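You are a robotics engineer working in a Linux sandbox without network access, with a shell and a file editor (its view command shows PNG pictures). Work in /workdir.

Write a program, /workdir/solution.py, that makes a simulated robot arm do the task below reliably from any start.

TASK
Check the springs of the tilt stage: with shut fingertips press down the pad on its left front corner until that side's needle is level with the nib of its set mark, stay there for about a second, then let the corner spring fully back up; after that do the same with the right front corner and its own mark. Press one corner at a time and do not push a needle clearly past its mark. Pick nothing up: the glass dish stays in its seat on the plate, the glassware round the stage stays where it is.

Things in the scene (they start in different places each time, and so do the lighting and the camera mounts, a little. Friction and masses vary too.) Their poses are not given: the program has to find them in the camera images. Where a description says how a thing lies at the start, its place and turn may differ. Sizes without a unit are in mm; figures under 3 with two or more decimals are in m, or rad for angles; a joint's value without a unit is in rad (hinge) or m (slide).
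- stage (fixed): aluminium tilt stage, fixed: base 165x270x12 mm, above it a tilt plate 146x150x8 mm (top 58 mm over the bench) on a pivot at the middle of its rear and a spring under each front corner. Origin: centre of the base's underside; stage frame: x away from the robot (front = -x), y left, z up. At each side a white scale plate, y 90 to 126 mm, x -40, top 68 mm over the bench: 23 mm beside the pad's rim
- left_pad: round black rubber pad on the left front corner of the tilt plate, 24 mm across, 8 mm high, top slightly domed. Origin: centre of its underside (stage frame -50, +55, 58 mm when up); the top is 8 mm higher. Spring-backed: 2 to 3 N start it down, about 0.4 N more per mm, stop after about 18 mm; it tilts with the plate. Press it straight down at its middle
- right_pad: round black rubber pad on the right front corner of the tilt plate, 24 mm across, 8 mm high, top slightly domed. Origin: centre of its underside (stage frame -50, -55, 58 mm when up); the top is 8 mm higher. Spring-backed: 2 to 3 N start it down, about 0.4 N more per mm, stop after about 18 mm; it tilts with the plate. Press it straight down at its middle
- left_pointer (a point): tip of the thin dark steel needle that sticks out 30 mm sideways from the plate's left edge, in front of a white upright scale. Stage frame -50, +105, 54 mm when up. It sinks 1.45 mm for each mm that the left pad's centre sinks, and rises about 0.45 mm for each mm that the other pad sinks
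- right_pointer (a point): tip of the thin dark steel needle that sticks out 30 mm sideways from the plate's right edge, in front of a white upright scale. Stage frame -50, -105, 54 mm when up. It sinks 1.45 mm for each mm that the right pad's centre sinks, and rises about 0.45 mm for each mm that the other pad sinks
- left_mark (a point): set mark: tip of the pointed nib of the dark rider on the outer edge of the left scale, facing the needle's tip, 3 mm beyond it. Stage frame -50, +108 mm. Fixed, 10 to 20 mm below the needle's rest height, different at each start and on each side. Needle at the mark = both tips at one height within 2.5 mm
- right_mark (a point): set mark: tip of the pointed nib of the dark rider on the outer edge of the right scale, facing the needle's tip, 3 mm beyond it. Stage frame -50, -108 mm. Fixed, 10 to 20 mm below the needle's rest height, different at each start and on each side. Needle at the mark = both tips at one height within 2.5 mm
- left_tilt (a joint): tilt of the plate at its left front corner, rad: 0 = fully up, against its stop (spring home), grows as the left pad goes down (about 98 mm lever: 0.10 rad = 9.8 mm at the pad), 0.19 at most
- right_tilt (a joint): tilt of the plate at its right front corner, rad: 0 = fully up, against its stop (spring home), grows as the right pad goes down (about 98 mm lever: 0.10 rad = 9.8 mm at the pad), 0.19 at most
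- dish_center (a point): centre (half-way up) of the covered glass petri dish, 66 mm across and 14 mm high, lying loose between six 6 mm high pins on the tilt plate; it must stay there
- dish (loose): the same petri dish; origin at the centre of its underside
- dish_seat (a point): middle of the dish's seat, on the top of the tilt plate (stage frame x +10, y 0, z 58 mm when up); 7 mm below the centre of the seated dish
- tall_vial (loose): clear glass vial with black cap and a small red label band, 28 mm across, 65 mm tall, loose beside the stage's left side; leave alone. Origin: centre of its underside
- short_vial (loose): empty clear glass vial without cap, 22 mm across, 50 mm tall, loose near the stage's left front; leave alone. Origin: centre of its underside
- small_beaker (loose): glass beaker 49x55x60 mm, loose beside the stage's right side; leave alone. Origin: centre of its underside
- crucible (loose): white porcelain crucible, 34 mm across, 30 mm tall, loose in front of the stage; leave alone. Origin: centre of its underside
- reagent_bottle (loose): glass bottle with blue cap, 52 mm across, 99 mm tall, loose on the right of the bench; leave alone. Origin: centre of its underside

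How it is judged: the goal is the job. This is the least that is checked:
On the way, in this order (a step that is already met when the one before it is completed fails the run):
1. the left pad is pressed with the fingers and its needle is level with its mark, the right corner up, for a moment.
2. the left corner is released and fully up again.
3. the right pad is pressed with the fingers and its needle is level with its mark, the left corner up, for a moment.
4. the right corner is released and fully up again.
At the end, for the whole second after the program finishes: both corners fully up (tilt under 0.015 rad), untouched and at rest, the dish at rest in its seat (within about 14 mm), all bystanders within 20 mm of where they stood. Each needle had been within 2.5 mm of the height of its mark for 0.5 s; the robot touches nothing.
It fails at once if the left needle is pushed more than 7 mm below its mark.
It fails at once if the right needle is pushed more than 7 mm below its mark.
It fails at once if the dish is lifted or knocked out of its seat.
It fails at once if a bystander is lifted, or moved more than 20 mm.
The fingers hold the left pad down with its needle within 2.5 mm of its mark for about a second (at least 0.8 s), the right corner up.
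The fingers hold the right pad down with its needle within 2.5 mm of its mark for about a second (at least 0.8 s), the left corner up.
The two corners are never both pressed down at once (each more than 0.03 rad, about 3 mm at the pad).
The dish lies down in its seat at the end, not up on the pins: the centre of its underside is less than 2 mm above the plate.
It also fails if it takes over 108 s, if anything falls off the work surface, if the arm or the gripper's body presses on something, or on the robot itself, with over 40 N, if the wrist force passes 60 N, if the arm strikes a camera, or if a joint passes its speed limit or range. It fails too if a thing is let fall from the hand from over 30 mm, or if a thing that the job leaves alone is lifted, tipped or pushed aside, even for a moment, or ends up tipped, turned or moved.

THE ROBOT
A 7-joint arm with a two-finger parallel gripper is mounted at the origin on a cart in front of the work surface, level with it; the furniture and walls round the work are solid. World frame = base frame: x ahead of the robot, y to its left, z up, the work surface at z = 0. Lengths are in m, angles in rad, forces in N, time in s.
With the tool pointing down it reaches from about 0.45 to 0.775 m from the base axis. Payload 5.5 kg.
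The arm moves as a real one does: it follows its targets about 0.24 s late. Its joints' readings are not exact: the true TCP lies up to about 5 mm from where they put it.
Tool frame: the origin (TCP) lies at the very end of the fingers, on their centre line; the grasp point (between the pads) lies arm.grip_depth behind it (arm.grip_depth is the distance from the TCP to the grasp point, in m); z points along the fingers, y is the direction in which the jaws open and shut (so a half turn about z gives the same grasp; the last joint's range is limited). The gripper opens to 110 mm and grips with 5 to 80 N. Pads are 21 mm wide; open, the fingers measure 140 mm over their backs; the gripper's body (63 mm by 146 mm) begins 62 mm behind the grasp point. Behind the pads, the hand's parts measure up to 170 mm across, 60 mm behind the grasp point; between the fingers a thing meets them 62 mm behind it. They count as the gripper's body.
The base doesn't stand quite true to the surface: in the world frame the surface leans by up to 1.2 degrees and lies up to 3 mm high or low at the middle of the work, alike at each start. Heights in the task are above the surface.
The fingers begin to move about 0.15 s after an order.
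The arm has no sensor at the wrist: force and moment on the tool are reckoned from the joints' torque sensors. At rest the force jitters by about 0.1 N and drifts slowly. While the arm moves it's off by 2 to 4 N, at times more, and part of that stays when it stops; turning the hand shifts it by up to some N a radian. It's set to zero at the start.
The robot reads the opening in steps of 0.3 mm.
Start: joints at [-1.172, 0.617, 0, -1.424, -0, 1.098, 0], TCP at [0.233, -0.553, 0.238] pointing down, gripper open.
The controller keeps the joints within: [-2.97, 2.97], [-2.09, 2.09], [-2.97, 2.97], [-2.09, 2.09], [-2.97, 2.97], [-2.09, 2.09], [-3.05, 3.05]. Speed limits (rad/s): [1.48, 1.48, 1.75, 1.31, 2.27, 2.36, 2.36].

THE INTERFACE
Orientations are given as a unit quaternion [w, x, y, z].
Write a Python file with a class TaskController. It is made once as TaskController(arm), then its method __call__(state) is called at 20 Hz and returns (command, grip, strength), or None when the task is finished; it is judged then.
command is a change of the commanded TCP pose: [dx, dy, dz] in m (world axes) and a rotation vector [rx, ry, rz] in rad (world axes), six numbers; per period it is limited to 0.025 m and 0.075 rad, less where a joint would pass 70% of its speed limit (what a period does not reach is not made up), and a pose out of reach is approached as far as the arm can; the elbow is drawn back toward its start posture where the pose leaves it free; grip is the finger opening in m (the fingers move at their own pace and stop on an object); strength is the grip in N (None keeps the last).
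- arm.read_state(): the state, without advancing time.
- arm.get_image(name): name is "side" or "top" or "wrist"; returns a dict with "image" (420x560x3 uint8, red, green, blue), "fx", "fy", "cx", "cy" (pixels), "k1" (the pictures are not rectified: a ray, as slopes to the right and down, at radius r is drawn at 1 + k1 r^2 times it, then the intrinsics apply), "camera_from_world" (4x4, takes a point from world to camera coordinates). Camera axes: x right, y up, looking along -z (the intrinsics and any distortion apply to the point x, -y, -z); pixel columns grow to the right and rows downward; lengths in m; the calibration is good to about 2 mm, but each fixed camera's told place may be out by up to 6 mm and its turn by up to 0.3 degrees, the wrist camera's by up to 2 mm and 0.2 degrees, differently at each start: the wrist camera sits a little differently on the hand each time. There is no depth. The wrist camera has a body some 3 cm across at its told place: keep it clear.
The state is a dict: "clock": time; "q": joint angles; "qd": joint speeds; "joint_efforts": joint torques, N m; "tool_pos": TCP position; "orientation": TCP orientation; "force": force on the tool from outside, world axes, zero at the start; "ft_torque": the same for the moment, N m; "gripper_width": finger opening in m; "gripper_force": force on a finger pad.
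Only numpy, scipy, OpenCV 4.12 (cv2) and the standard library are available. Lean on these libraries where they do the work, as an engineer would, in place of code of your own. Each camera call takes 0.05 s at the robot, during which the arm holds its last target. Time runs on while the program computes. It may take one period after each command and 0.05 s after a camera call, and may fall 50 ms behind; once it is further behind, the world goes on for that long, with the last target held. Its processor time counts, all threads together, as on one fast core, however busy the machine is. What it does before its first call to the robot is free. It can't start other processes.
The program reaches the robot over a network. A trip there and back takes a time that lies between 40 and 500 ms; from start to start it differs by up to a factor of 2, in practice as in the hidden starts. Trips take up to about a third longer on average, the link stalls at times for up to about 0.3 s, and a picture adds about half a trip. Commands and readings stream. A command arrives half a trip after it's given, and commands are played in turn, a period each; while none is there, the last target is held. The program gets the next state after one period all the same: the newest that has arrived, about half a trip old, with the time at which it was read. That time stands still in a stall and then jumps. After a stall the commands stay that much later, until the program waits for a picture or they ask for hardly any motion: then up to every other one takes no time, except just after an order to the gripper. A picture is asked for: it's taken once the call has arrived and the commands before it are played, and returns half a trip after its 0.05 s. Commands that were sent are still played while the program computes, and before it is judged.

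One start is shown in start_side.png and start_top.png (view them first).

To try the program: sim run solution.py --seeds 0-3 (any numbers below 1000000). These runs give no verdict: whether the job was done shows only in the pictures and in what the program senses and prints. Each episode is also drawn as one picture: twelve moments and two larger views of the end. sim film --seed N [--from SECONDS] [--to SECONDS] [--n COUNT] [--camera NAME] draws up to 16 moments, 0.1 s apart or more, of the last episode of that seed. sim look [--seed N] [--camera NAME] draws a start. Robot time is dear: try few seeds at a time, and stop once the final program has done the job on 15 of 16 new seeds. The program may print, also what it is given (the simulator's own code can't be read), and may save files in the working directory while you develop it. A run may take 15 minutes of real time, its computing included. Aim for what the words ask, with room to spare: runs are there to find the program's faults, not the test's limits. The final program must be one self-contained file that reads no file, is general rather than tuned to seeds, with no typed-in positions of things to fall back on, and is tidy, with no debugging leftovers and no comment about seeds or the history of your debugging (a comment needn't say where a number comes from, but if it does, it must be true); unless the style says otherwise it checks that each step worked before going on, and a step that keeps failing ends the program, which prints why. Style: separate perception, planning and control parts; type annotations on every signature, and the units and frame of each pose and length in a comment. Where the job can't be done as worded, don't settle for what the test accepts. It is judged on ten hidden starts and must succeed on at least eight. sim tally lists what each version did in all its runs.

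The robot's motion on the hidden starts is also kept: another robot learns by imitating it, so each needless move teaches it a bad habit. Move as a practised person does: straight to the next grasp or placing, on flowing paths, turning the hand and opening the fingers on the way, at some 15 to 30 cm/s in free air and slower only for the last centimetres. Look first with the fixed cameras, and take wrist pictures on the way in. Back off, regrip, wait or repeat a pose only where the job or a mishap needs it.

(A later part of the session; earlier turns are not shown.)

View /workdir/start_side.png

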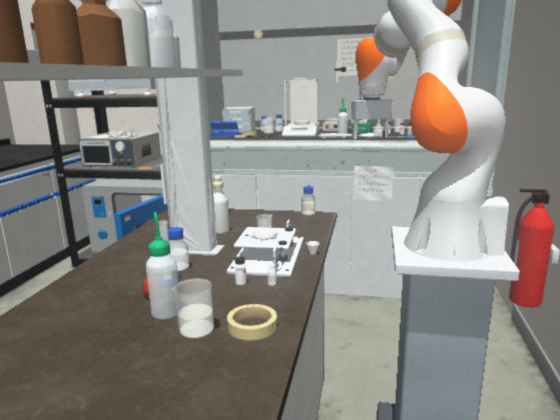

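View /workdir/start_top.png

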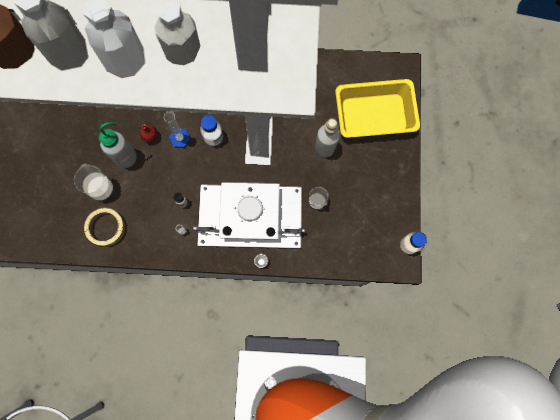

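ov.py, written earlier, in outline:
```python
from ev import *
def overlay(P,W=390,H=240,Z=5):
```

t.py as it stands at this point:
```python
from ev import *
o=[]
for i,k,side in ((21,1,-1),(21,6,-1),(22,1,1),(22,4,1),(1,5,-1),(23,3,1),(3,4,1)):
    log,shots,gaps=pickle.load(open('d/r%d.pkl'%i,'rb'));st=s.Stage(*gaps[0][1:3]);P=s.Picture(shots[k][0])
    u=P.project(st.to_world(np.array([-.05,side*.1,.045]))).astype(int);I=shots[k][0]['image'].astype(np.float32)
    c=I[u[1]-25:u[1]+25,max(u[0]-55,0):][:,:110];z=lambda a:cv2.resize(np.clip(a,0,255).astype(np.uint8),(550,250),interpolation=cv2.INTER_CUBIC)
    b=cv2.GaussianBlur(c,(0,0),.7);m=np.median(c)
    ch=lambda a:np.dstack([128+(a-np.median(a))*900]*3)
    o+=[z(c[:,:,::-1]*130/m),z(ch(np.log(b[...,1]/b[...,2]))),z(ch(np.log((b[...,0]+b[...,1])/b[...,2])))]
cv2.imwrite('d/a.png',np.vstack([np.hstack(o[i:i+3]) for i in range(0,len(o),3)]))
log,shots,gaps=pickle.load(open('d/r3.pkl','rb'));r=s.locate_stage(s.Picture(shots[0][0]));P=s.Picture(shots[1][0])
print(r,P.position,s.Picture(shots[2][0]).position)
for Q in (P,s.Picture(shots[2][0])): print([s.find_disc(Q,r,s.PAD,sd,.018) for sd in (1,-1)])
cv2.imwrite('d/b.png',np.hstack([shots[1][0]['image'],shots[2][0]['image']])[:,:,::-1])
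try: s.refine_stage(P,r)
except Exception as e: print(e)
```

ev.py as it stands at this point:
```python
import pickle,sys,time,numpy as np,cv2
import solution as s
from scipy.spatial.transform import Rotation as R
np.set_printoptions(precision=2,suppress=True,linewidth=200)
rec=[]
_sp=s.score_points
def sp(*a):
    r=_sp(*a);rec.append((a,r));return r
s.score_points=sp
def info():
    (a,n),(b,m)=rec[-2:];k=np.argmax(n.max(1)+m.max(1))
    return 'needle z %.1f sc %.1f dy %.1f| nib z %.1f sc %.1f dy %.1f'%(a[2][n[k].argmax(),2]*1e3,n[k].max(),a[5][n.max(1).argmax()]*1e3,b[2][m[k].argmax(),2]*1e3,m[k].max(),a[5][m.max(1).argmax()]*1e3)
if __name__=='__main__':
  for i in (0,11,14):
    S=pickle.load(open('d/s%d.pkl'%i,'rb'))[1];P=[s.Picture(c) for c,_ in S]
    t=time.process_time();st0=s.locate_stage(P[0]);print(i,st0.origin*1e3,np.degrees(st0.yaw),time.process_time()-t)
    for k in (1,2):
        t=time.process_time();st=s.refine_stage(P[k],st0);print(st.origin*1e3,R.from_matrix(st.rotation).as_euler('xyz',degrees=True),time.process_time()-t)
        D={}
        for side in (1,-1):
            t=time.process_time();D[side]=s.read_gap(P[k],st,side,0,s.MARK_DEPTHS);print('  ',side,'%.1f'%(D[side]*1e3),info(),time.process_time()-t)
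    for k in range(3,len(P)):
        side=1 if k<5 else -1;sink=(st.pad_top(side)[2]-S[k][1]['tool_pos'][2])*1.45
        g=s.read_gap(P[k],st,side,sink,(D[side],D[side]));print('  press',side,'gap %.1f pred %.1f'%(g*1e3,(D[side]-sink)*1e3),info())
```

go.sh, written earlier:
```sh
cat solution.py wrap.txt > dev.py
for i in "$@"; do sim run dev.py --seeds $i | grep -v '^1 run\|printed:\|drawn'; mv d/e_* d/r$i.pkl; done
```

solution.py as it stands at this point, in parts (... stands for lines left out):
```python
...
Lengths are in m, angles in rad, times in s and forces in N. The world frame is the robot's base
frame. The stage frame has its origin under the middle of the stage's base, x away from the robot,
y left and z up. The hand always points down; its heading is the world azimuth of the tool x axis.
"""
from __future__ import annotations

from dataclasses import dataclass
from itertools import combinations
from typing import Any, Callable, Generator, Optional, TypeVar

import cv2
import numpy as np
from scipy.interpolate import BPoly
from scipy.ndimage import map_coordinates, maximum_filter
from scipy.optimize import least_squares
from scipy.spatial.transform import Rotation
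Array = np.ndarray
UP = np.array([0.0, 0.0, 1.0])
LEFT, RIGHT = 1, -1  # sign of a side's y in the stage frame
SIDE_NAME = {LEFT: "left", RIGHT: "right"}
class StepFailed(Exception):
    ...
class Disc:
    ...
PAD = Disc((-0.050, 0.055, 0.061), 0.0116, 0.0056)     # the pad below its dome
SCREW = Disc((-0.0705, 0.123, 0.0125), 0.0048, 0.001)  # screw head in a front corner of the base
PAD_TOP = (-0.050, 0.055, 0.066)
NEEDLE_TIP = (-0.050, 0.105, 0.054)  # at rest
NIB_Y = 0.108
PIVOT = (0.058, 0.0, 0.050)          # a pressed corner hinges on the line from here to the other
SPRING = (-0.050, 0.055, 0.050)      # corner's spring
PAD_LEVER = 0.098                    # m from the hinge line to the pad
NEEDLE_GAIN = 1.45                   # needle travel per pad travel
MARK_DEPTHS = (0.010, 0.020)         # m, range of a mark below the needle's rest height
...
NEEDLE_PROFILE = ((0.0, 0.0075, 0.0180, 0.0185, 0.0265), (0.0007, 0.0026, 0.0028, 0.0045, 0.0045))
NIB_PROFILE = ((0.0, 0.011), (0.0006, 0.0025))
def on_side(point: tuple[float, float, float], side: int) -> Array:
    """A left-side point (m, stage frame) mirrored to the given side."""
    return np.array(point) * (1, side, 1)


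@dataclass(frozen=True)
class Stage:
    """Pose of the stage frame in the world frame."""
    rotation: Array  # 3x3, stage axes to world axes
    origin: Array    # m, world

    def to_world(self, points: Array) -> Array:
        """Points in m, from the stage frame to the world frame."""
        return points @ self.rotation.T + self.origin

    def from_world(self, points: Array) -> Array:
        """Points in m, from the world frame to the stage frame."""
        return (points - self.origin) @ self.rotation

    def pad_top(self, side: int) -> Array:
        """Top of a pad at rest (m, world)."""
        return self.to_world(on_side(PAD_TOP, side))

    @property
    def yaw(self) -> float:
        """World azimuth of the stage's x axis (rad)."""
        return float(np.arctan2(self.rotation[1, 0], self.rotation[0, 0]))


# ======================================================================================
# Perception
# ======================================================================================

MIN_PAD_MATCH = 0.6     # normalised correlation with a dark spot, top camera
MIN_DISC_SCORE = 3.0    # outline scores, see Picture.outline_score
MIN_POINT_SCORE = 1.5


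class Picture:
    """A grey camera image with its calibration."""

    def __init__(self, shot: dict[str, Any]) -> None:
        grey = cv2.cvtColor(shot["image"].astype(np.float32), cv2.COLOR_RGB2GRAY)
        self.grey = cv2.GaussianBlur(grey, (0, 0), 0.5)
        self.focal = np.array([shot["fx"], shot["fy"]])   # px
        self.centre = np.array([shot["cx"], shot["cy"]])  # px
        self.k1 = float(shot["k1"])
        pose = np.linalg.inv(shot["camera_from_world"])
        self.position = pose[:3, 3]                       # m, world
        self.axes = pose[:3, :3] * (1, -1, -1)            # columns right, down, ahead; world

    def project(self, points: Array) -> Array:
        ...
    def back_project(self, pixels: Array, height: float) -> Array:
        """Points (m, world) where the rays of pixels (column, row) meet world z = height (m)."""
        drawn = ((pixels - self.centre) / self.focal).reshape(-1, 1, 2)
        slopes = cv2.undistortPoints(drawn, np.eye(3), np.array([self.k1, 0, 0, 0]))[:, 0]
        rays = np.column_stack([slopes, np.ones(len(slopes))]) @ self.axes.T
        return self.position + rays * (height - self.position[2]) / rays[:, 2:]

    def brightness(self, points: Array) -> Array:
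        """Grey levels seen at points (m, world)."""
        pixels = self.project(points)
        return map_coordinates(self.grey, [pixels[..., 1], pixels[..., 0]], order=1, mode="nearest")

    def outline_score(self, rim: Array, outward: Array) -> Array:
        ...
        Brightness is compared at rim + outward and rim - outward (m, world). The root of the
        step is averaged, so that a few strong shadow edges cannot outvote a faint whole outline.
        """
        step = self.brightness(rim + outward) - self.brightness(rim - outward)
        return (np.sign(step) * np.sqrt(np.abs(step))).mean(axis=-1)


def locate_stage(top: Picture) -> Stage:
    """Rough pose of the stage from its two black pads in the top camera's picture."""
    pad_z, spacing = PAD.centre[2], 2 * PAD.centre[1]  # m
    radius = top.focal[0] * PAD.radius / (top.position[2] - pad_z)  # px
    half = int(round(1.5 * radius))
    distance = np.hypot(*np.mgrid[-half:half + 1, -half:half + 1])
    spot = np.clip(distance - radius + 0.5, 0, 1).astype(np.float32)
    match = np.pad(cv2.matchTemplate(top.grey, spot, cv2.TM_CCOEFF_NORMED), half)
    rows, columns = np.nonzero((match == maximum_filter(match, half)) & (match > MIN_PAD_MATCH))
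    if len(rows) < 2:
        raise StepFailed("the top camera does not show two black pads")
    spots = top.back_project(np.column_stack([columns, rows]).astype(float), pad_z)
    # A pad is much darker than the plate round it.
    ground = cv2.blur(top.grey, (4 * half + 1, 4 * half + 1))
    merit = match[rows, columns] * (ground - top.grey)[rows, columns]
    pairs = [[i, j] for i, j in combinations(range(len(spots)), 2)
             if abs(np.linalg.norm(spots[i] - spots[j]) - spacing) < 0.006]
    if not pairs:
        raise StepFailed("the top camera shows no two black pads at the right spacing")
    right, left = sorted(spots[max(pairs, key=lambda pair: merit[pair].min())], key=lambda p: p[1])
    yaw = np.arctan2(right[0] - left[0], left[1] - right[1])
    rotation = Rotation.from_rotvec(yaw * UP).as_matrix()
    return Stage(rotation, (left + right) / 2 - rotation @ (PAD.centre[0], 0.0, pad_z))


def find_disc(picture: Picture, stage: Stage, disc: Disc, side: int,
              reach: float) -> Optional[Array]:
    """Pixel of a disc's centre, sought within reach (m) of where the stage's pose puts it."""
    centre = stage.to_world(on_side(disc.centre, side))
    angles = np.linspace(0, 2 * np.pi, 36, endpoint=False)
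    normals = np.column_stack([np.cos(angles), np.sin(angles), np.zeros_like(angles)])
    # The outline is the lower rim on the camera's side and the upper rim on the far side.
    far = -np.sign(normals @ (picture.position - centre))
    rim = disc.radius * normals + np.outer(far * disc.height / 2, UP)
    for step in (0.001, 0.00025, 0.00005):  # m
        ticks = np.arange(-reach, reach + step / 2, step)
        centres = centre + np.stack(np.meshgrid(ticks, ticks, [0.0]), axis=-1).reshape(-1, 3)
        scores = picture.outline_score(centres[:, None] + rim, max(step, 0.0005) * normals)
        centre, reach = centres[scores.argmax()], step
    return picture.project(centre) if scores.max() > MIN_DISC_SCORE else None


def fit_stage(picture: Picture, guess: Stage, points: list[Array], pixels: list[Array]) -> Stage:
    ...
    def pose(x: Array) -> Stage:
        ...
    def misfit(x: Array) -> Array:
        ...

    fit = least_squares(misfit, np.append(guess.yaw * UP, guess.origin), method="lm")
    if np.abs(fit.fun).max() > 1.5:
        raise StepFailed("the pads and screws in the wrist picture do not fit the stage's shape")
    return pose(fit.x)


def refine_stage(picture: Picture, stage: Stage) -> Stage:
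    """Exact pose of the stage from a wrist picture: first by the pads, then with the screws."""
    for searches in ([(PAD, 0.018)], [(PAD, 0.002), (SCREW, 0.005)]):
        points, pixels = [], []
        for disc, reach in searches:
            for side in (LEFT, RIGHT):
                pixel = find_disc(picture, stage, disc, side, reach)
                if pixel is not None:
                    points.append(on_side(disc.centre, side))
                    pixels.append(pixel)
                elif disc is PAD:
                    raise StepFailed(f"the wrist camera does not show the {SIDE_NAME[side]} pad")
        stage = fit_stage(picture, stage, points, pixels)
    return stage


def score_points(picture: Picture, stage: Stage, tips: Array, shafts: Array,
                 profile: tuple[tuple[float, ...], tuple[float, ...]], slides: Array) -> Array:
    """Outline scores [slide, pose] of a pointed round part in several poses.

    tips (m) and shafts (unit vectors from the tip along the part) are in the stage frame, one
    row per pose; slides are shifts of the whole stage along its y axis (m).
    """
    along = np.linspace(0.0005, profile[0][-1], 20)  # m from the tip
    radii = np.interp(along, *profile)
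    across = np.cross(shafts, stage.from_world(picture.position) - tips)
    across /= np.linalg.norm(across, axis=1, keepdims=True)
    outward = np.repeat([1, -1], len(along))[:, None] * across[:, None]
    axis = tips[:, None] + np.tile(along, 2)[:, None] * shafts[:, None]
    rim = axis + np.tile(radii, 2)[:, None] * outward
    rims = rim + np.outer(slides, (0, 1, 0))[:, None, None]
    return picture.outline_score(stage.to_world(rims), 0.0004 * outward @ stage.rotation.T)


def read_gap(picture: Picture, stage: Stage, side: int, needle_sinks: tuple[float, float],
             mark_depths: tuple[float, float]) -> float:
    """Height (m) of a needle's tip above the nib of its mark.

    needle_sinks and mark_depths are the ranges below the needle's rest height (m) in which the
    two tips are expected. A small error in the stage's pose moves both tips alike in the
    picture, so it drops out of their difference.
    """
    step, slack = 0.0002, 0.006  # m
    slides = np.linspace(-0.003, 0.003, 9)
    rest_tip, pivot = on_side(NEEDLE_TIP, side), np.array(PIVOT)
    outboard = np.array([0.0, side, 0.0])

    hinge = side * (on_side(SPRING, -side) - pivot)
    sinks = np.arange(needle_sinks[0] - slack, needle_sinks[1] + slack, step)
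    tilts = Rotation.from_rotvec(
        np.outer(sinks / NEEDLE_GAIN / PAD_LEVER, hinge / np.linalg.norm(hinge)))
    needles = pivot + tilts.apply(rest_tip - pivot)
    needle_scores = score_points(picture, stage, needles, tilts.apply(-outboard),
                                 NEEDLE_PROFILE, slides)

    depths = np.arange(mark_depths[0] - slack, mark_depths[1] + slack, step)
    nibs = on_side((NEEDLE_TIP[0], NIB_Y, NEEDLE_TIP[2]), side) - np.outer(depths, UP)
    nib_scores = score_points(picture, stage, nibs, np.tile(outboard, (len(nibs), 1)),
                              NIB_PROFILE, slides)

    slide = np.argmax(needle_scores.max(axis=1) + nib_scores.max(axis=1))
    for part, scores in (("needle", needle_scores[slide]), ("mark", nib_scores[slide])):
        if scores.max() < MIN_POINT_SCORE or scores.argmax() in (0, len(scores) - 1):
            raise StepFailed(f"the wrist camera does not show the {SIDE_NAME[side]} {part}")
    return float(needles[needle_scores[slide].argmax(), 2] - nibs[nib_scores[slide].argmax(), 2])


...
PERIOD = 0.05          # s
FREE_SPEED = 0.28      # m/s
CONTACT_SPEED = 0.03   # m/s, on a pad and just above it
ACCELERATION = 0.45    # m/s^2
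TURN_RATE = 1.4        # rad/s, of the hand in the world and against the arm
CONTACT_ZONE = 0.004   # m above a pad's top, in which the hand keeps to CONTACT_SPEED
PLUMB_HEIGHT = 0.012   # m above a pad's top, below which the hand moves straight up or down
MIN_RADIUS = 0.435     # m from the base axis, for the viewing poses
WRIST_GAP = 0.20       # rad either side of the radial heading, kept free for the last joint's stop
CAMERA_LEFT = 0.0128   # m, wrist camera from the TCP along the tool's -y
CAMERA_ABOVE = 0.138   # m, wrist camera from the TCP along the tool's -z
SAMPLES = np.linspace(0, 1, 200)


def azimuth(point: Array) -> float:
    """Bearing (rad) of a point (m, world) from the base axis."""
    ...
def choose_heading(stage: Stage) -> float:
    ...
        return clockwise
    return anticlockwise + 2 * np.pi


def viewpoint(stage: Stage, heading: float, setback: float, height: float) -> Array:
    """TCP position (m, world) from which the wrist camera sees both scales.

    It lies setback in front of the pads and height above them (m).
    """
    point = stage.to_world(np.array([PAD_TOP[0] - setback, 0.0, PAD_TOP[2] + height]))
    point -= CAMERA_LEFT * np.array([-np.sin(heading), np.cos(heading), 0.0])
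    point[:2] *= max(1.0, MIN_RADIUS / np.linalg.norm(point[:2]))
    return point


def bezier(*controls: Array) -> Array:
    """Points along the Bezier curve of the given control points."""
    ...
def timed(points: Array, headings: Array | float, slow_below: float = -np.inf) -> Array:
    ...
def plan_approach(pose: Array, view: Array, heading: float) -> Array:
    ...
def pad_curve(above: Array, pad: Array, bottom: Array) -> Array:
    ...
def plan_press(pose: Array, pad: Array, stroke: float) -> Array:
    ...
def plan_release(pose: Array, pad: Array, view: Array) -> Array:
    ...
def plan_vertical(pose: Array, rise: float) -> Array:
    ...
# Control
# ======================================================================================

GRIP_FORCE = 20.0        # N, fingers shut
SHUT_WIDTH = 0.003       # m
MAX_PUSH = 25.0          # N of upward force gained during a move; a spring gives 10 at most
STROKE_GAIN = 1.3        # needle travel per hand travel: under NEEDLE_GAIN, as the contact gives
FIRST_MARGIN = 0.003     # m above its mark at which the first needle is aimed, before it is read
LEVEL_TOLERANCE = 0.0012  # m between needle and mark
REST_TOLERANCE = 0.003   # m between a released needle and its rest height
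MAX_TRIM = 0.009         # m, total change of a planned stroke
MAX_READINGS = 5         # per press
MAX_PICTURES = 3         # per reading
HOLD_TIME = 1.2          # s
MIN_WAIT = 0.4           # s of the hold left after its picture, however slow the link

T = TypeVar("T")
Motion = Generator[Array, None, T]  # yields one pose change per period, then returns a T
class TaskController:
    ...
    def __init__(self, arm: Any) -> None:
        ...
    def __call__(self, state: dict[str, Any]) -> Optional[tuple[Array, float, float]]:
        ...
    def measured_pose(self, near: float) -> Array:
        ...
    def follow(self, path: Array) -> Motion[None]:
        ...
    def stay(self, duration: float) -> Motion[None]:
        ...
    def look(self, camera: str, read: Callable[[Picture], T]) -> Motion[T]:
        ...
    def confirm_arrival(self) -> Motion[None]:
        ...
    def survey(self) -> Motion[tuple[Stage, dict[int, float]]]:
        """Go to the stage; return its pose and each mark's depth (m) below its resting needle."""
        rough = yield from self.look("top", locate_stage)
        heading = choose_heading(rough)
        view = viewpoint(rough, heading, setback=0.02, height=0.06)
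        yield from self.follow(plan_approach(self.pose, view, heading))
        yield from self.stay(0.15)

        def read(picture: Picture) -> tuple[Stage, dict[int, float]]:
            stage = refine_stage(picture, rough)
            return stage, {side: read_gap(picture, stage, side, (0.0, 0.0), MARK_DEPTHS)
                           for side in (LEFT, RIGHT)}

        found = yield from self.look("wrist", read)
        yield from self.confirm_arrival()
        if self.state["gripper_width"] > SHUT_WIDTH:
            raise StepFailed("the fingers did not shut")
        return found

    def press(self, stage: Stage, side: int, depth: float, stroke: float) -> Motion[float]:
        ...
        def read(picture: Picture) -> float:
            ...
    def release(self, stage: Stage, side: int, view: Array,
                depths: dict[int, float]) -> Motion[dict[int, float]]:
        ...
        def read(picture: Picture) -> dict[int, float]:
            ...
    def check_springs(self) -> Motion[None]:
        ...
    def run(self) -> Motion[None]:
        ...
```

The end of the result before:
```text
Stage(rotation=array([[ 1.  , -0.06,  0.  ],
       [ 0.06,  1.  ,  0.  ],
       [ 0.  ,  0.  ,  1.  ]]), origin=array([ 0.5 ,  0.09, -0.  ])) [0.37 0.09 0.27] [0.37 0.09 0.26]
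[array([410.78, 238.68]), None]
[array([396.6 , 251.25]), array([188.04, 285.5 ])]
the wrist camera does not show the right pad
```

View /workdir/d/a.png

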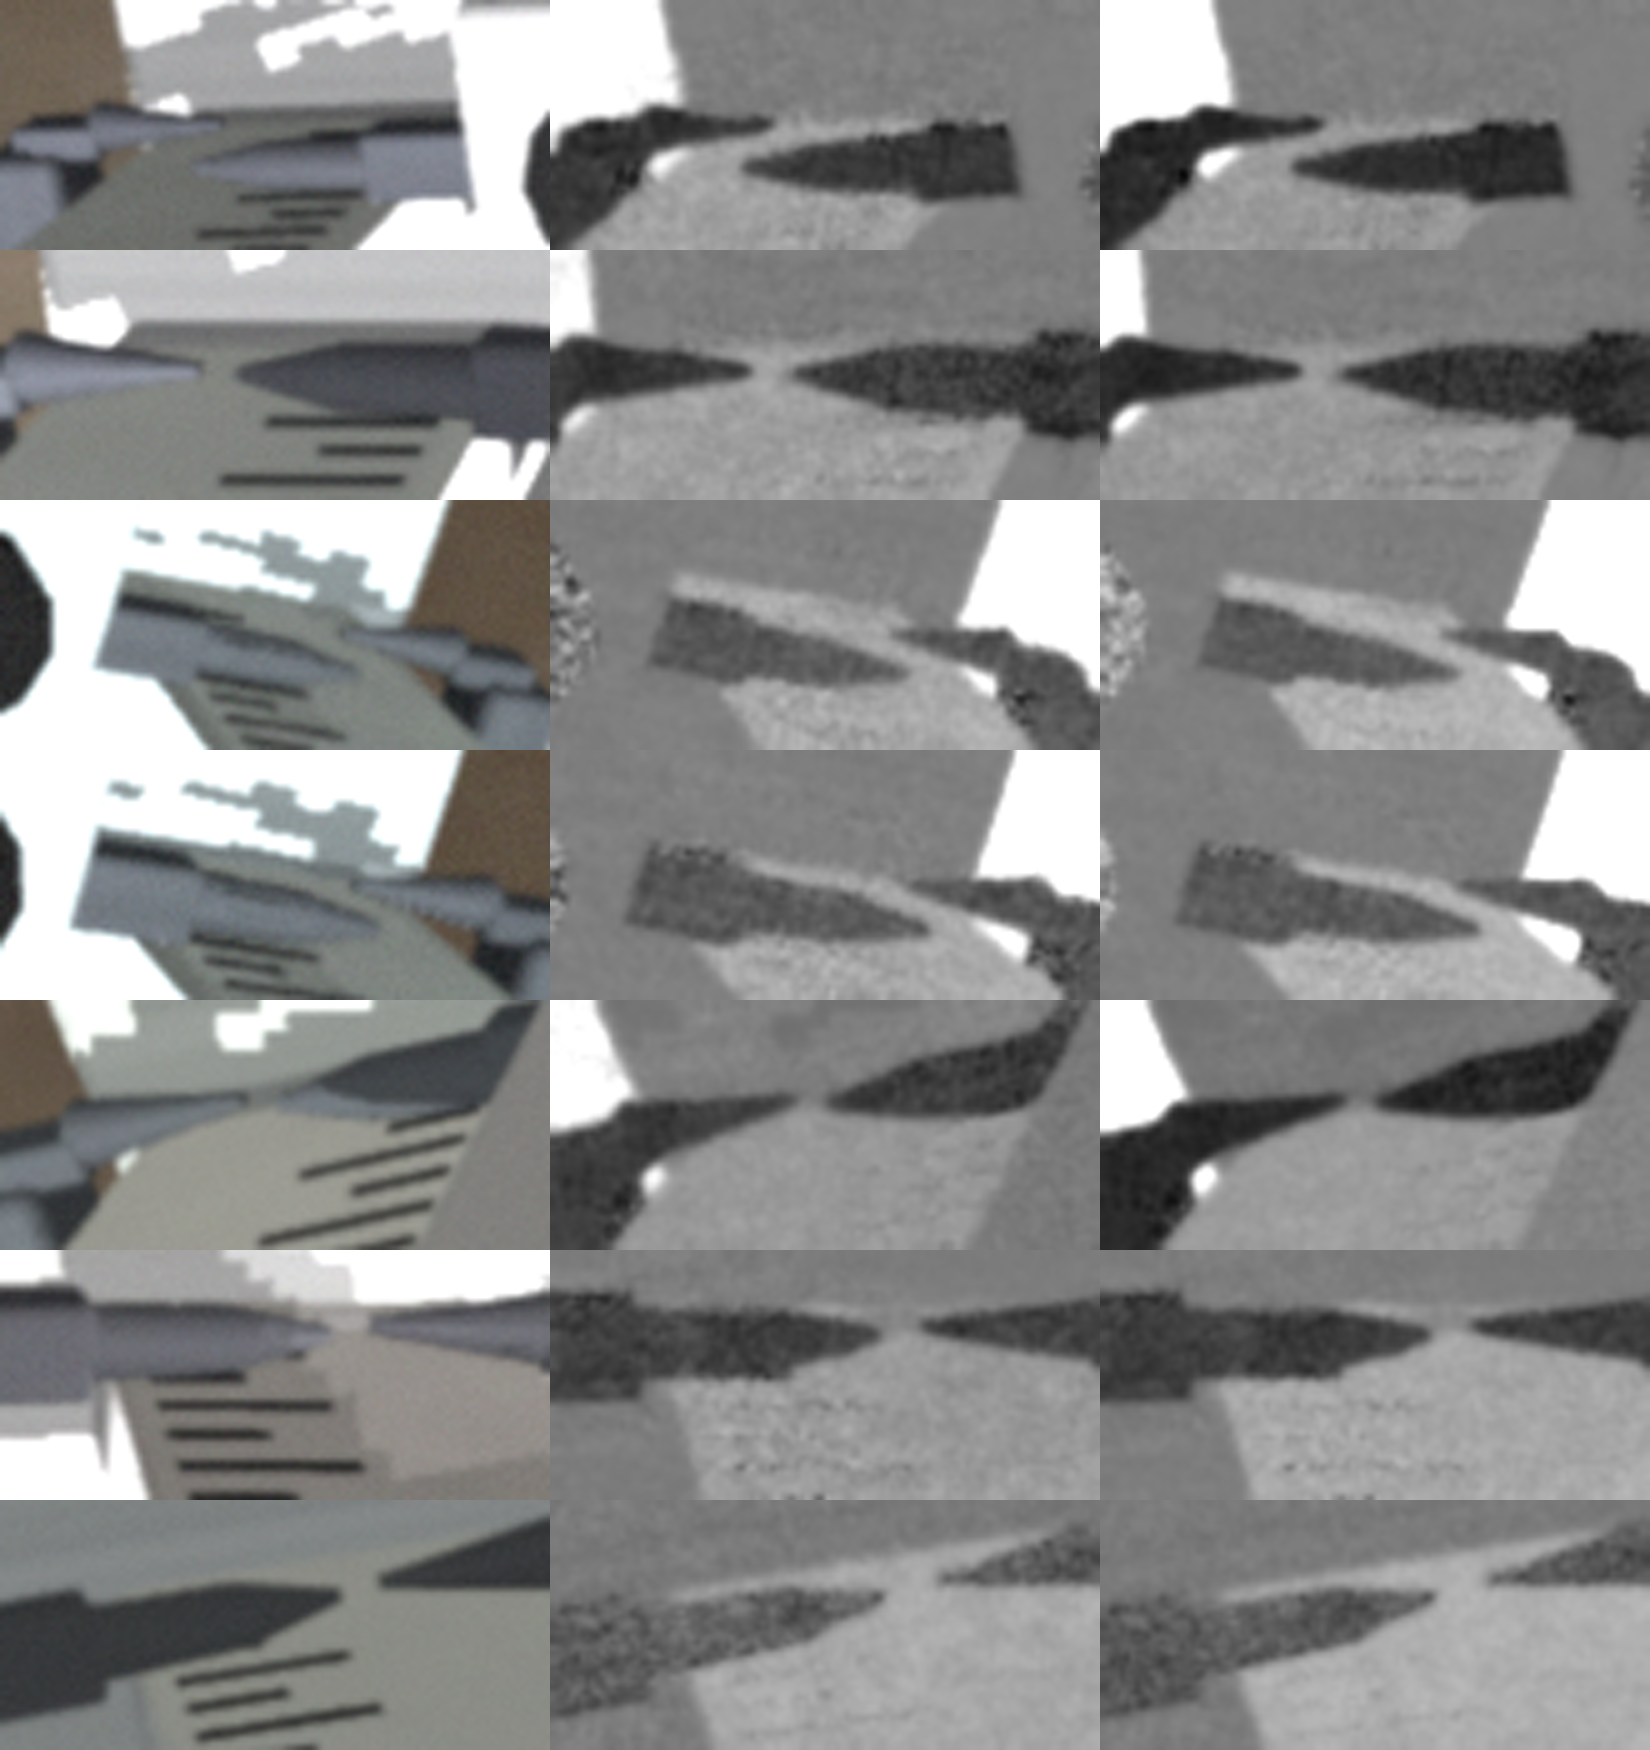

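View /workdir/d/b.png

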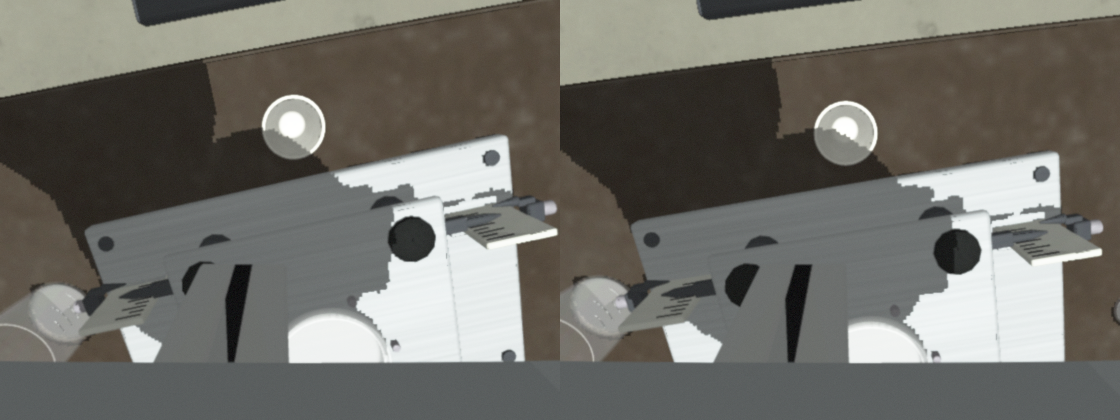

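```bash
cd /workdir; python3 - <<'E'
s=open('solution.py').read()
def rep(a,b):
    global s
    assert s.count(a)==1,a
    s=s.replace(a,b)
rep('''    """A grey camera image with its calibration."""
''','''    """A camera image with its calibration, as two layers: grey and warmth.

    Warmth is yellow over blue, as a logarithm. Shadows and the scales' black ticks hardly show
    in it, while the bluish steel of needle and nib stands out low against scale and base.
    """
''')
rep('''        grey = cv2.cvtColor(shot["image"].astype(np.float32), cv2.COLOR_RGB2GRAY)
        self.grey = cv2.GaussianBlur(grey, (0, 0), 0.5)
''','''        colour = cv2.GaussianBlur(shot["image"].astype(np.float32), (0, 0), 0.6) + 1
        self.grey = cv2.cvtColor(colour, cv2.COLOR_RGB2GRAY)
        self.warmth = 255 * np.log((colour[..., 0] + colour[..., 1]) / (2 * colour[..., 2]))
''')
a=s.index("    def brightness(");b=s.index("def locate_stage")
s=s[:a]+'''    def edges(self, layer: Array, rim: Array, outward: Array) -> Array:
        """How strongly a layer rises from rim - outward to rim + outward (points in m, world).

        The root of the rise is given, so that in a mean along an outline a few strong edges
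        cannot outvote many faint ones.
        """
        pixels = self.project(np.stack([rim - outward, rim + outward]))
        inner, outer = map_coordinates(layer, [pixels[..., 1], pixels[..., 0]],
                                       order=1, mode="nearest")
        return np.sign(outer - inner) * np.sqrt(np.abs(outer - inner))


'''+s[b:]
rep('''MIN_DISC_SCORE = 3.0    # outline scores, see Picture.outline_score
MIN_POINT_SCORE = 1.5
''','''MIN_DISC_EDGE = 2.0     # edge strength (see Picture.edges) along most of a disc's rim
MIN_POINT_EDGE = 1.3    # mean edge strength along a needle or nib
''')
rep('''    """Pixel of a disc's centre, sought within reach (m) of where the stage's pose puts it."""''','''    """Pixel of a disc's centre, or None if much of the disc is hidden.

    It is sought within reach (m) of where the stage's pose puts it.
    """''')
rep('''        scores = picture.outline_score(centres[:, None] + rim, max(step, 0.0005) * normals)
        centre, reach = centres[scores.argmax()], step
    return picture.project(centre) if scores.max() > MIN_DISC_SCORE else None
''','''        edges = picture.edges(picture.grey, centres[:, None] + rim, max(step, 0.0005) * normals)
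        best = edges.mean(axis=1).argmax()
        centre, reach = centres[best], step
    return picture.project(centre) if np.percentile(edges[best], 30) > MIN_DISC_EDGE else None
''')
a=s.index("def refine_stage");b=s.index("def score_points")
s=s[:a]+'''def refine_stage(picture: Picture, rough: Stage) -> Stage:
    """Exact pose of the stage from its pads and screws in a wrist picture.

    The fingers may hide one pad; the other shows how far the rough pose is shifted.
    """
    for side in (LEFT, RIGHT):
        pixel = find_disc(picture, rough, PAD, side, 0.02)
        if pixel is not None:
            break
    else:
        raise StepFailed("the wrist camera does not show a pad")
    expected = rough.to_world(on_side(PAD.centre, side))
    shift = picture.back_project(pixel, expected[2])[0] - expected
    stage = Stage(rough.rotation, rough.origin + shift)

    points, pixels = [], []
    for disc, side in product((PAD, SCREW), (LEFT, RIGHT)):
        pixel = find_disc(picture, stage, disc, side, 0.008)
        if pixel is not None:
            points.append(on_side(disc.centre, side))
            pixels.append(pixel)
    if len(points) < 2:
        raise StepFailed("the wrist camera shows too little of the stage")
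    return fit_stage(picture, stage, points, pixels)


'''+s[b:]
rep("import combinations","import combinations, product")
rep('''    return picture.outline_score(stage.to_world(rims), 0.0004 * outward @ stage.rotation.T)
''','''    return picture.edges(picture.warmth, stage.to_world(rims),
                         0.0005 * outward @ stage.rotation.T).mean(axis=-1)
''')
rep("MIN_POINT_SCORE or","MIN_POINT_EDGE or")
rep('''    It lies setback in front of the pads and height above them (m).
    """
    point = stage.to_world(np.array([PAD_TOP[0] - setback, 0.0, PAD_TOP[2] + height]))
    point -= CAMERA_LEFT * np.array([-np.sin(heading), np.cos(heading), 0.0])
''','''    It lies setback short of the middle between the pads and height above it (m), and a little to
    the right, since the camera sits left of the fingers.
    """
    middle = (stage.pad_top(LEFT) + stage.pad_top(RIGHT)) / 2
    point = middle + Rotation.from_rotvec(heading * UP).apply((-setback, -VIEW_SHIFT, height))
''')
rep("CAMERA_LEFT = 0.0128   # m, wrist camera from the TCP along the tool's -y","VIEW_SHIFT = 0.005     # m, sideways")
rep("setback=0.02, height=0.06","setback=0.012, height=0.055")
open('solution.py','w').write(s)
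E
cat > t.py <<'E'
from ov import *
import glob
s.MIN_POINT_EDGE=0
mode=sys.argv[1]
if mode!='c':
    E=s.Picture.edges
    def e(self,l,r,o):
        if l is self.grey: return E(self,l,r,o)
        return E(self,self.grey,r,o) if mode=='g' else E(self,l,r,o)+float(mode)*E(self,self.grey,r,o)
    s.Picture.edges=e
fs=s.fit_stage
def f(P,g,pts,px):
    st=fs(P,g,pts,px)
    if len(sys.argv)>2: print('  n',len(pts),'res %.2f'%abs(P.project(st.to_world(np.array(pts)))-px).max(),st.origin*1e3,R.from_matrix(st.rotation).as_euler('xyz',degrees=True))
    return st
s.fit_stage=f
dd=[];sl=[];rr=[];sc=[];o=[]
for fn in sorted(glob.glob('d/r*.pkl')):
    log,shots,gaps=pickle.load(open(fn,'rb'));rough=s.locate_stage(s.Picture(shots[0][0]))
    st=s.refine_stage(s.Picture(shots[1][0]),rough);rest={1:[],-1:[]};pr={1:[],-1:[]};m=9
    for k,Rm,O,side,sink,md,g in gaps:
        P=s.Picture(shots[k][0]);g=s.read_gap(P,st,side,sink,md)*1e3;m=min(m,rec[-1][1].max(),rec[-2][1].max())
        if sink[0]: pr[side].append(((st.pad_top(side)[2]-P.position[2]+.138)*1e3,g));o.append(overlay(P,W=290,H=170,Z=3.5))
        else: rest[side].append(g)
    for side in rest:
        dd+=list(np.array(rest[side][1:])-rest[side][0])
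        if len(pr[side])>1: sl.append(pr[side][0][1]-pr[side][1][1]-1.3*(pr[side][1][0]-pr[side][0][0]))
    off={sd:pr[sd][-1][1]+1.3*pr[sd][-1][0]-rest[sd][1] for sd in pr};rr.append(off[-1]-off[1]);sc.append(m)
    if len(sys.argv)>2: print(fn,np.array(rest[1]),np.array(rest[-1]),np.array([off[1],off[-1]]),np.array([pr[1][-1][1],pr[-1][-1][1]]))
print(mode,'rest diff %.2f+-%.2f'%(np.mean(dd),np.std(dd)),'slope res %.2f+-%.2f'%(np.mean(sl),np.std(sl)),'right-left',np.array(rr),'min sc',np.array(sc));grid(o,4)
E
for m in g 0.5 0.25; do python3 t.py $m; done; python3 t.py c v
```

View /workdir/d/a.png

```text
g rest diff -1.05+-1.16 slope res -0.12+-0.49 right-left [ 2.4   0.33  3.09 -1.82 -1.05  1.31] min sc [3.32 4.22 2.48 2.83 2.71 4.63]
0.5 rest diff -0.75+-0.55 slope res -0.05+-0.35 right-left [ 1.4   0.33 -0.52  0.39 -0.05  0.91] min sc [4.99 5.14 4.64 4.8  4.96 5.51]
0.25 rest diff -0.68+-0.43 slope res 0.04+-0.33 right-left [ 1.2   0.33 -0.12  0.59 -0.05  1.51] min sc [4.09 4.07 4.28 4.18 4.37 4.1 ]
  n 3 res 0.06 [516.98 153.47  -2.93] [-0.61  1.2  14.44]
d/r1.pkl [11.6  11.01] [19.41 18.81 19.02] [2.35 3.96] [ 0.56 -0.64]
  n 4 res 0.20 [526.1   30.05  -2.77] [ -0.73   0.86 -12.93]
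d/r10.pkl [13.   13.01] [11.01 10.01 10.21] [1.24 1.97] [1.16 2.98]
  n 4 res 0.20 [501.46  54.83  -1.43] [ -0.7    0.87 -15.07]
d/r21.pkl [14.8 15.2] [12.6  12.8  12.19] [3.02 3.3 ] [0.76 0.36]
  n 4 res 0.21 [495.38 -34.81  -2.09] [-0.16  1.13  4.42]
d/r22.pkl [11.2  11.41] [14.8  14.21 13.41] [1.29 1.68] [0.76 1.36]
  n 4 res 0.22 [504.66 153.    -0.52] [ -0.73   0.64 -14.3 ]
d/r23.pkl [17.  16.8] [15.61 14.6  15.01] [5.69 5.84] [ 1.16 -0.24]
  n 3 res 0.06 [502.18  86.01  -1.77] [-0.79  1.15  1.86]
d/r3.pkl [15.2  14.61] [19.4  18.41 18.21] [3.   3.71] [ 0.96 -0.05]
c rest diff -0.53+-0.49 slope res 0.04+-0.30 right-left [1.6  0.73 0.28 0.39 0.15 0.71] min sc [2.86 2.92 3.74 3.14 3.8  2.69]
```

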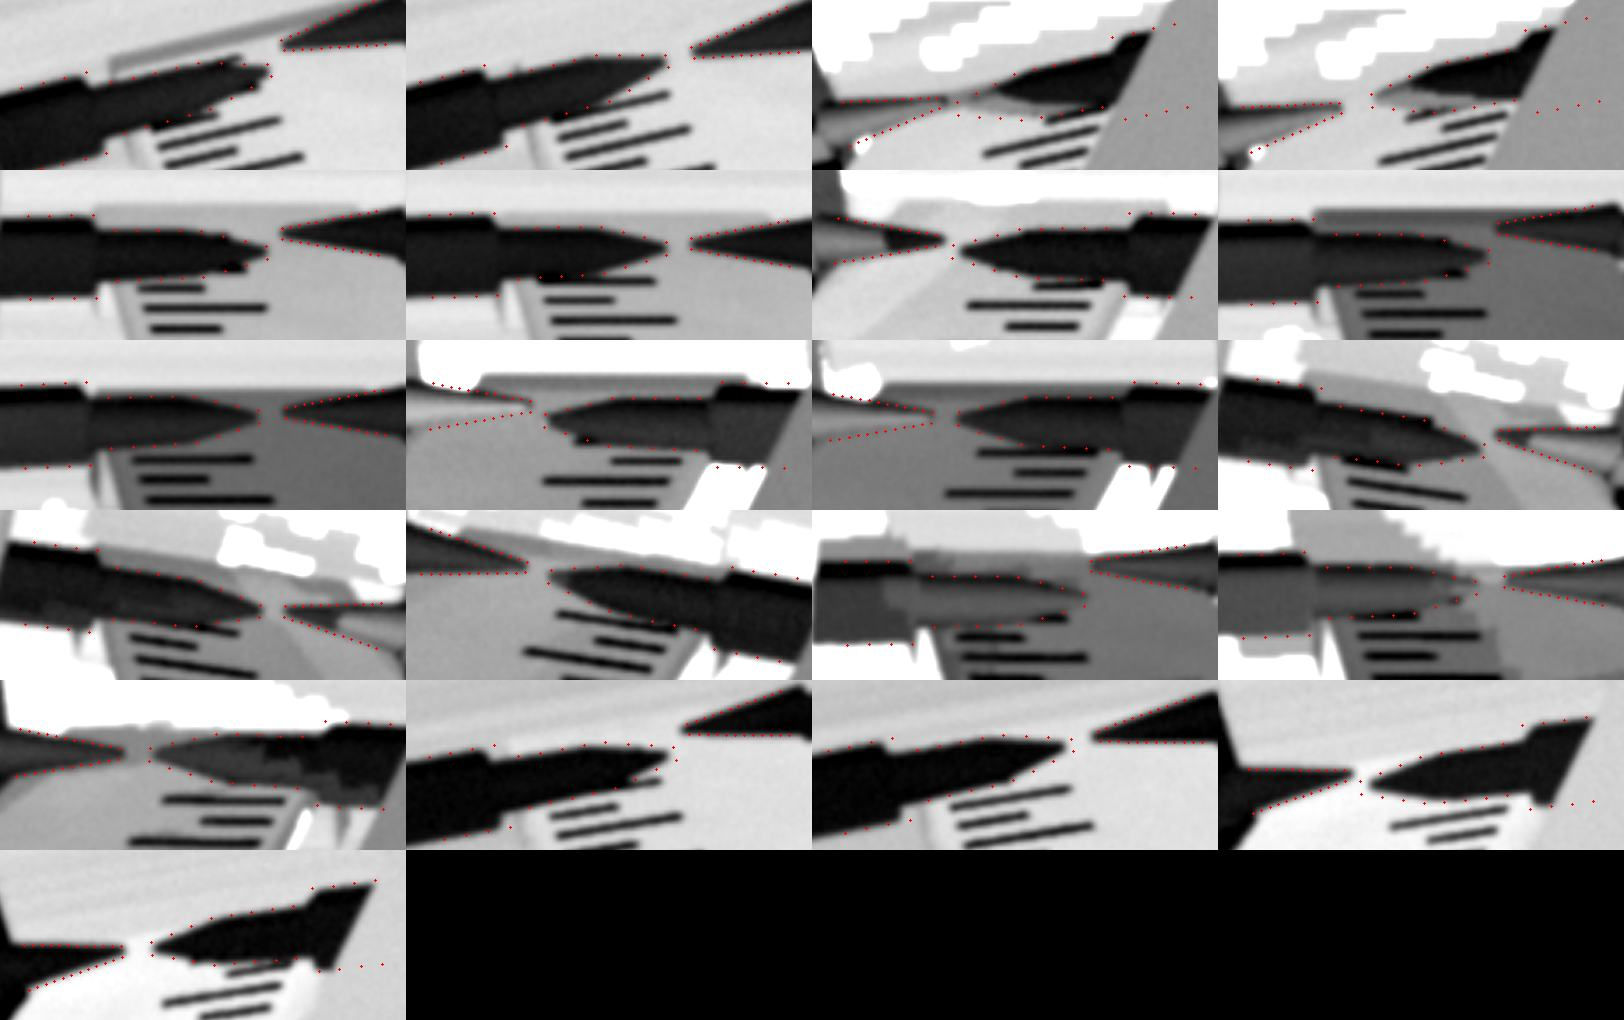

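```bash
cd /workdir; python3 - <<'E'
s=open('solution.py').read()
def rep(a,b):
    global s
    assert s.count(a)==1,a
    s=s.replace(a,b)
rep('''    rims = rim + np.outer(slides, (0, 1, 0))[:, None, None]
    return picture.edges(picture.warmth, stage.to_world(rims),
                         0.0005 * outward @ stage.rotation.T).mean(axis=-1)
''','''    rims = stage.to_world(rim + np.outer(slides, (0, 1, 0))[:, None, None])
    probes = 0.0005 * outward @ stage.rotation.T
    return (picture.edges(picture.warmth, rims, probes)
            + GREY_WEIGHT * picture.edges(picture.grey, rims, probes)).mean(axis=-1)
''')
rep("MIN_POINT_EDGE = 1.3    # mean edge strength along a needle or nib\n","MIN_POINT_EDGE = 2.0    # mean edge strength along a needle or nib\nGREY_WEIGHT = 0.25      # against warmth; small, as lit steel can be as bright as a shaded scale\n")
rep("FIRST_MARGIN = 0.003","FIRST_MARGIN = 0.002")
rep("MAX_TRIM = 0.009 ","MAX_TRIM = 0.010 ")
open('solution.py','w').write(s)
E
for i in $(seq 100 139); do sim look --seed $i --camera top >/dev/null; done
cat > t2.py <<'E'
from ev import *
c=pickle.load(open('d/s0.pkl','rb'))[1][0][0];o=[]
for i in range(100,140):
    im=cv2.imread('pics/look_%d.png'%i);P=s.Picture({**c,'image':im[:,:,::-1].copy()})
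    try:
        st=s.locate_stage(P)
        for sd in (1,-1): cv2.circle(im,tuple(np.round(P.project(st.pad_top(sd))).astype(int)),9,(0,0,255) if sd>0 else (0,200,0),1)
    except s.StepFailed as e: print(i,e)
    o.append(im[130:290,170:410])
grid=np.vstack([np.hstack(o[i:i+8]) for i in range(0,40,8)]);cv2.imwrite('d/b.png',grid)
E
python3 t2.py; bash go.sh 31 32 33 34; python3 an.py 31 32 33 34
```

View /workdir/d/b.png

```text
seed 31: ran (16.49 s, 0.09 s of it while the program computed)
  peaks (forces smoothed over 0.04 s; joint_speed as a share of its limit): {'wrist_N': 11.42, 'joint_speed': 0.34}
    left needle held -0.0 mm from its mark
    left corner is back up
    right needle held +0.6 mm from its mark
    right corner is back up
seed 32: ran (18.61 s, 0.07 s of it while the program computed)
  peaks (forces smoothed over 0.04 s; joint_speed as a share of its limit): {'wrist_N': 9.92, 'joint_speed': 0.3}
    left needle held +0.5 mm from its mark
    left corner is back up
    right needle held -0.4 mm from its mark
    right corner is back up
seed 33: ran (16.0 s, 0.07 s of it while the program computed)
  peaks (forces smoothed over 0.04 s; joint_speed as a share of its limit): {'wrist_N': 9.74, 'joint_speed': 0.31}
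    left needle held +0.2 mm from its mark
    left corner is back up
    right needle held +0.1 mm from its mark
    right corner is back up
seed 34: ran (17.96 s)
  peaks (forces smoothed over 0.04 s; joint_speed as a share of its limit): {'wrist_N': 8.99, 'joint_speed': 0.34}
    left needle held +0.4 mm from its mark
    left corner is back up
    right needle held -1.1 mm from its mark
    right corner is back up
seed 31 T 14.5 org [505.43  39.11  -1.83] rpy [-0.55  1.08 -2.03] h -10 |q4| 1.96 |q7| 2.78 max x near shelf 0.459
  pic 1 t 4.0 side  1 gap  19.4 togo  1.1 stroke -56.4 needle z 55.8 sc 4.5 dy -0.7| nib z 36.4 sc 4.1 dy 1.5
  pic 1 t 4.0 side -1 gap  16.4 togo  1.1 stroke -55.4 needle z 55.6 sc 4.2 dy 0.7| nib z 39.2 sc 4.8 dy -2.3
  pic 2 t 6.3 side  1 gap   5.6 togo  1.2 stroke  13.4 needle z 41.0 sc 5.2 dy -1.5| nib z 35.4 sc 5.1 dy 1.5
  pic 3 t 7.3 side  1 gap   0.8 togo  0.6 stroke  16.5 needle z 36.1 sc 5.1 dy -1.5| nib z 35.4 sc 5.2 dy 2.3
  pic 4 t 9.8 side  1 gap  18.8 togo -0.8 stroke -35.5 needle z 55.2 sc 4.7 dy -0.7| nib z 36.4 sc 4.2 dy 1.5
  pic 4 t 9.8 side -1 gap  16.8 togo -0.8 stroke -34.5 needle z 55.0 sc 4.3 dy 0.7| nib z 38.2 sc 5.7 dy -1.5
  pic 5 t 12.3 side -1 gap   2.4 togo  1.4 stroke  14.9 needle z 42.8 sc 4.4 dy 2.3| nib z 40.4 sc 5.1 dy 0.7
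  pic 6 t 14.5 side -1 gap  16.4 togo -6.0 stroke -35.0 needle z 57.0 sc 4.4 dy 1.5| nib z 40.6 sc 4.7 dy 0.7
  side 1 in band 0.98 s deepest -0.0 mm lateral at contact/leave 0.1 0.1 v 34
  side -1 in band 1.05 s deepest 0.6 mm lateral at contact/leave 0.1 0.1 v 32
seed 32 T 16.4 org [499.2  202.57  -1.62] rpy [-0.91  0.85 -7.07] h 2 |q4| 1.92 |q7| 2.63 max x near shelf 0.495
  pic 1 t 4.4 side  1 gap  10.0 togo  0.9 stroke -56.8 needle z 54.8 sc 3.7 dy -1.5| nib z 44.8 sc 4.2 dy 1.5
  pic 1 t 4.4 side -1 gap  14.4 togo  0.9 stroke -55.0 needle z 54.2 sc 4.6 dy 0.7| nib z 39.8 sc 4.5 dy -1.5
  pic 2 t 6.7 side  1 gap   5.2 togo  0.4 stroke   6.2 needle z 50.6 sc 4.7 dy -0.7| nib z 45.4 sc 5.0 dy 1.5
  pic 3 t 8.1 side  1 gap   1.6 togo  0.8 stroke   9.7 needle z 47.0 sc 4.4 dy -0.7| nib z 45.4 sc 5.4 dy 1.5
  pic 4 t 10.5 side  1 gap  10.0 togo -0.8 stroke -35.9 needle z 56.4 sc 4.3 dy -1.5| nib z 46.4 sc 4.5 dy 0.7
  pic 4 t 10.5 side -1 gap  15.4 togo -0.8 stroke -34.1 needle z 54.2 sc 4.3 dy 0.0| nib z 38.8 sc 4.8 dy -2.3
  pic 5 t 12.8 side -1 gap   3.4 togo  1.1 stroke  14.3 needle z 43.8 sc 4.0 dy 2.3| nib z 40.4 sc 5.0 dy -0.7
  pic 6 t 14.0 side -1 gap   0.2 togo  0.4 stroke  15.7 needle z 40.8 sc 4.4 dy 2.3| nib z 40.6 sc 4.8 dy -0.7
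  pic 7 t 16.4 side -1 gap  14.6 togo -3.8 stroke -35.0 needle z 55.4 sc 4.2 dy 1.5| nib z 40.8 sc 4.8 dy -1.5
  side 1 in band 1.12 s deepest 0.6 mm lateral at contact/leave 0.3 0.0 v 17
  side -1 in band 2.27 s deepest -0.4 mm lateral at contact/leave 0.3 0.0 v 19
seed 33 T 14.0 org [507.27 143.03  -2.79] rpy [-0.78  0.98 -9.46] h 2 |q4| 1.95 |q7| 2.69 max x near shelf 0.476
  pic 1 t 4.1 side  1 gap  12.0 togo  1.0 stroke -57.7 needle z 54.8 sc 3.7 dy -1.5| nib z 42.8 sc 4.3 dy 2.3
  pic 1 t 4.1 side -1 gap  14.2 togo  1.0 stroke -56.2 needle z 55.2 sc 4.1 dy 0.7| nib z 41.0 sc 4.8 dy -2.3
  pic 2 t 6.3 side  1 gap   5.6 togo  1.2 stroke   7.7 needle z 48.4 sc 4.2 dy -0.7| nib z 42.8 sc 5.4 dy 1.5
  pic 3 t 7.4 side  1 gap   1.2 togo  0.7 stroke  10.8 needle z 44.0 sc 4.8 dy -0.7| nib z 42.8 sc 4.7 dy 1.5
  pic 4 t 9.7 side  1 gap  11.8 togo -0.8 stroke -35.7 needle z 55.2 sc 4.5 dy -0.7| nib z 43.4 sc 4.9 dy 1.5
  pic 4 t 9.7 side -1 gap  14.8 togo -0.8 stroke -34.3 needle z 54.6 sc 4.5 dy 0.0| nib z 39.8 sc 5.6 dy -2.3
  pic 5 t 11.9 side -1 gap   1.6 togo  1.1 stroke  13.3 needle z 43.4 sc 4.2 dy 1.5| nib z 41.8 sc 5.4 dy 0.0
  pic 6 t 14.0 side -1 gap  14.6 togo -3.9 stroke -35.0 needle z 55.8 sc 4.1 dy 0.7| nib z 41.2 sc 4.2 dy -1.5
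  side 1 in band 0.96 s deepest 0.3 mm lateral at contact/leave 0.3 0.1 v 15
  side -1 in band 1.01 s deepest 0.1 mm lateral at contact/leave 0.3 0.0 v 33
seed 34 T 15.4 org [497.89  69.46  -1.69] rpy [-0.47  0.98  4.3 ] h -14 |q4| 2.01 |q7| 2.71 max x near shelf 0.453
  pic 1 t 4.2 side  1 gap  10.8 togo  1.1 stroke -56.3 needle z 54.8 sc 3.8 dy -0.7| nib z 44.0 sc 4.0 dy 2.3
  pic 1 t 4.2 side -1 gap  10.2 togo  1.1 stroke -55.4 needle z 55.2 sc 3.7 dy 1.5| nib z 45.0 sc 4.7 dy -0.7
  pic 2 t 6.6 side  1 gap   6.2 togo  1.2 stroke   6.8 needle z 50.0 sc 4.2 dy -1.5| nib z 43.8 sc 4.5 dy 2.3
  pic 3 t 7.9 side  1 gap   1.4 togo  0.8 stroke  10.4 needle z 45.2 sc 3.9 dy -0.7| nib z 43.8 sc 4.7 dy 1.5
  pic 4 t 10.6 side  1 gap  10.4 togo -0.6 stroke -35.5 needle z 55.0 sc 3.6 dy -0.7| nib z 44.6 sc 4.6 dy 3.0
  pic 4 t 10.6 side -1 gap  10.6 togo -0.6 stroke -34.5 needle z 55.0 sc 3.8 dy 1.5| nib z 44.4 sc 5.7 dy -0.7
  pic 5 t 13.1 side -1 gap   0.4 togo  1.2 stroke  10.8 needle z 46.8 sc 3.3 dy 2.3| nib z 46.4 sc 5.6 dy 0.7
  pic 6 t 15.4 side -1 gap   9.8 togo -5.5 stroke -35.0 needle z 55.8 sc 3.1 dy 2.3| nib z 46.0 sc 4.6 dy -0.7
  side 1 in band 1.19 s deepest 0.4 mm lateral at contact/leave 0.3 0.1 v 26
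  side -1 in band 1.22 s deepest -1.2 mm lateral at contact/leave 0.4 0.1 v 18
[ WARN:0@0.332] global loadsave.cpp:275 findDecoder imread_('pics/look_100.png'): can't open/read file: check file path/integrity
Traceback (most recent call last):
  File "/workdir/t2.py", line 4, in <module>
    im=cv2.imread('pics/look_%d.png'%i);P=s.Picture({**c,'image':im[:,:,::-1].copy()})
                                                                 ~~^^^^^^^^^^
TypeError: 'NoneType' object is not subscriptable
```

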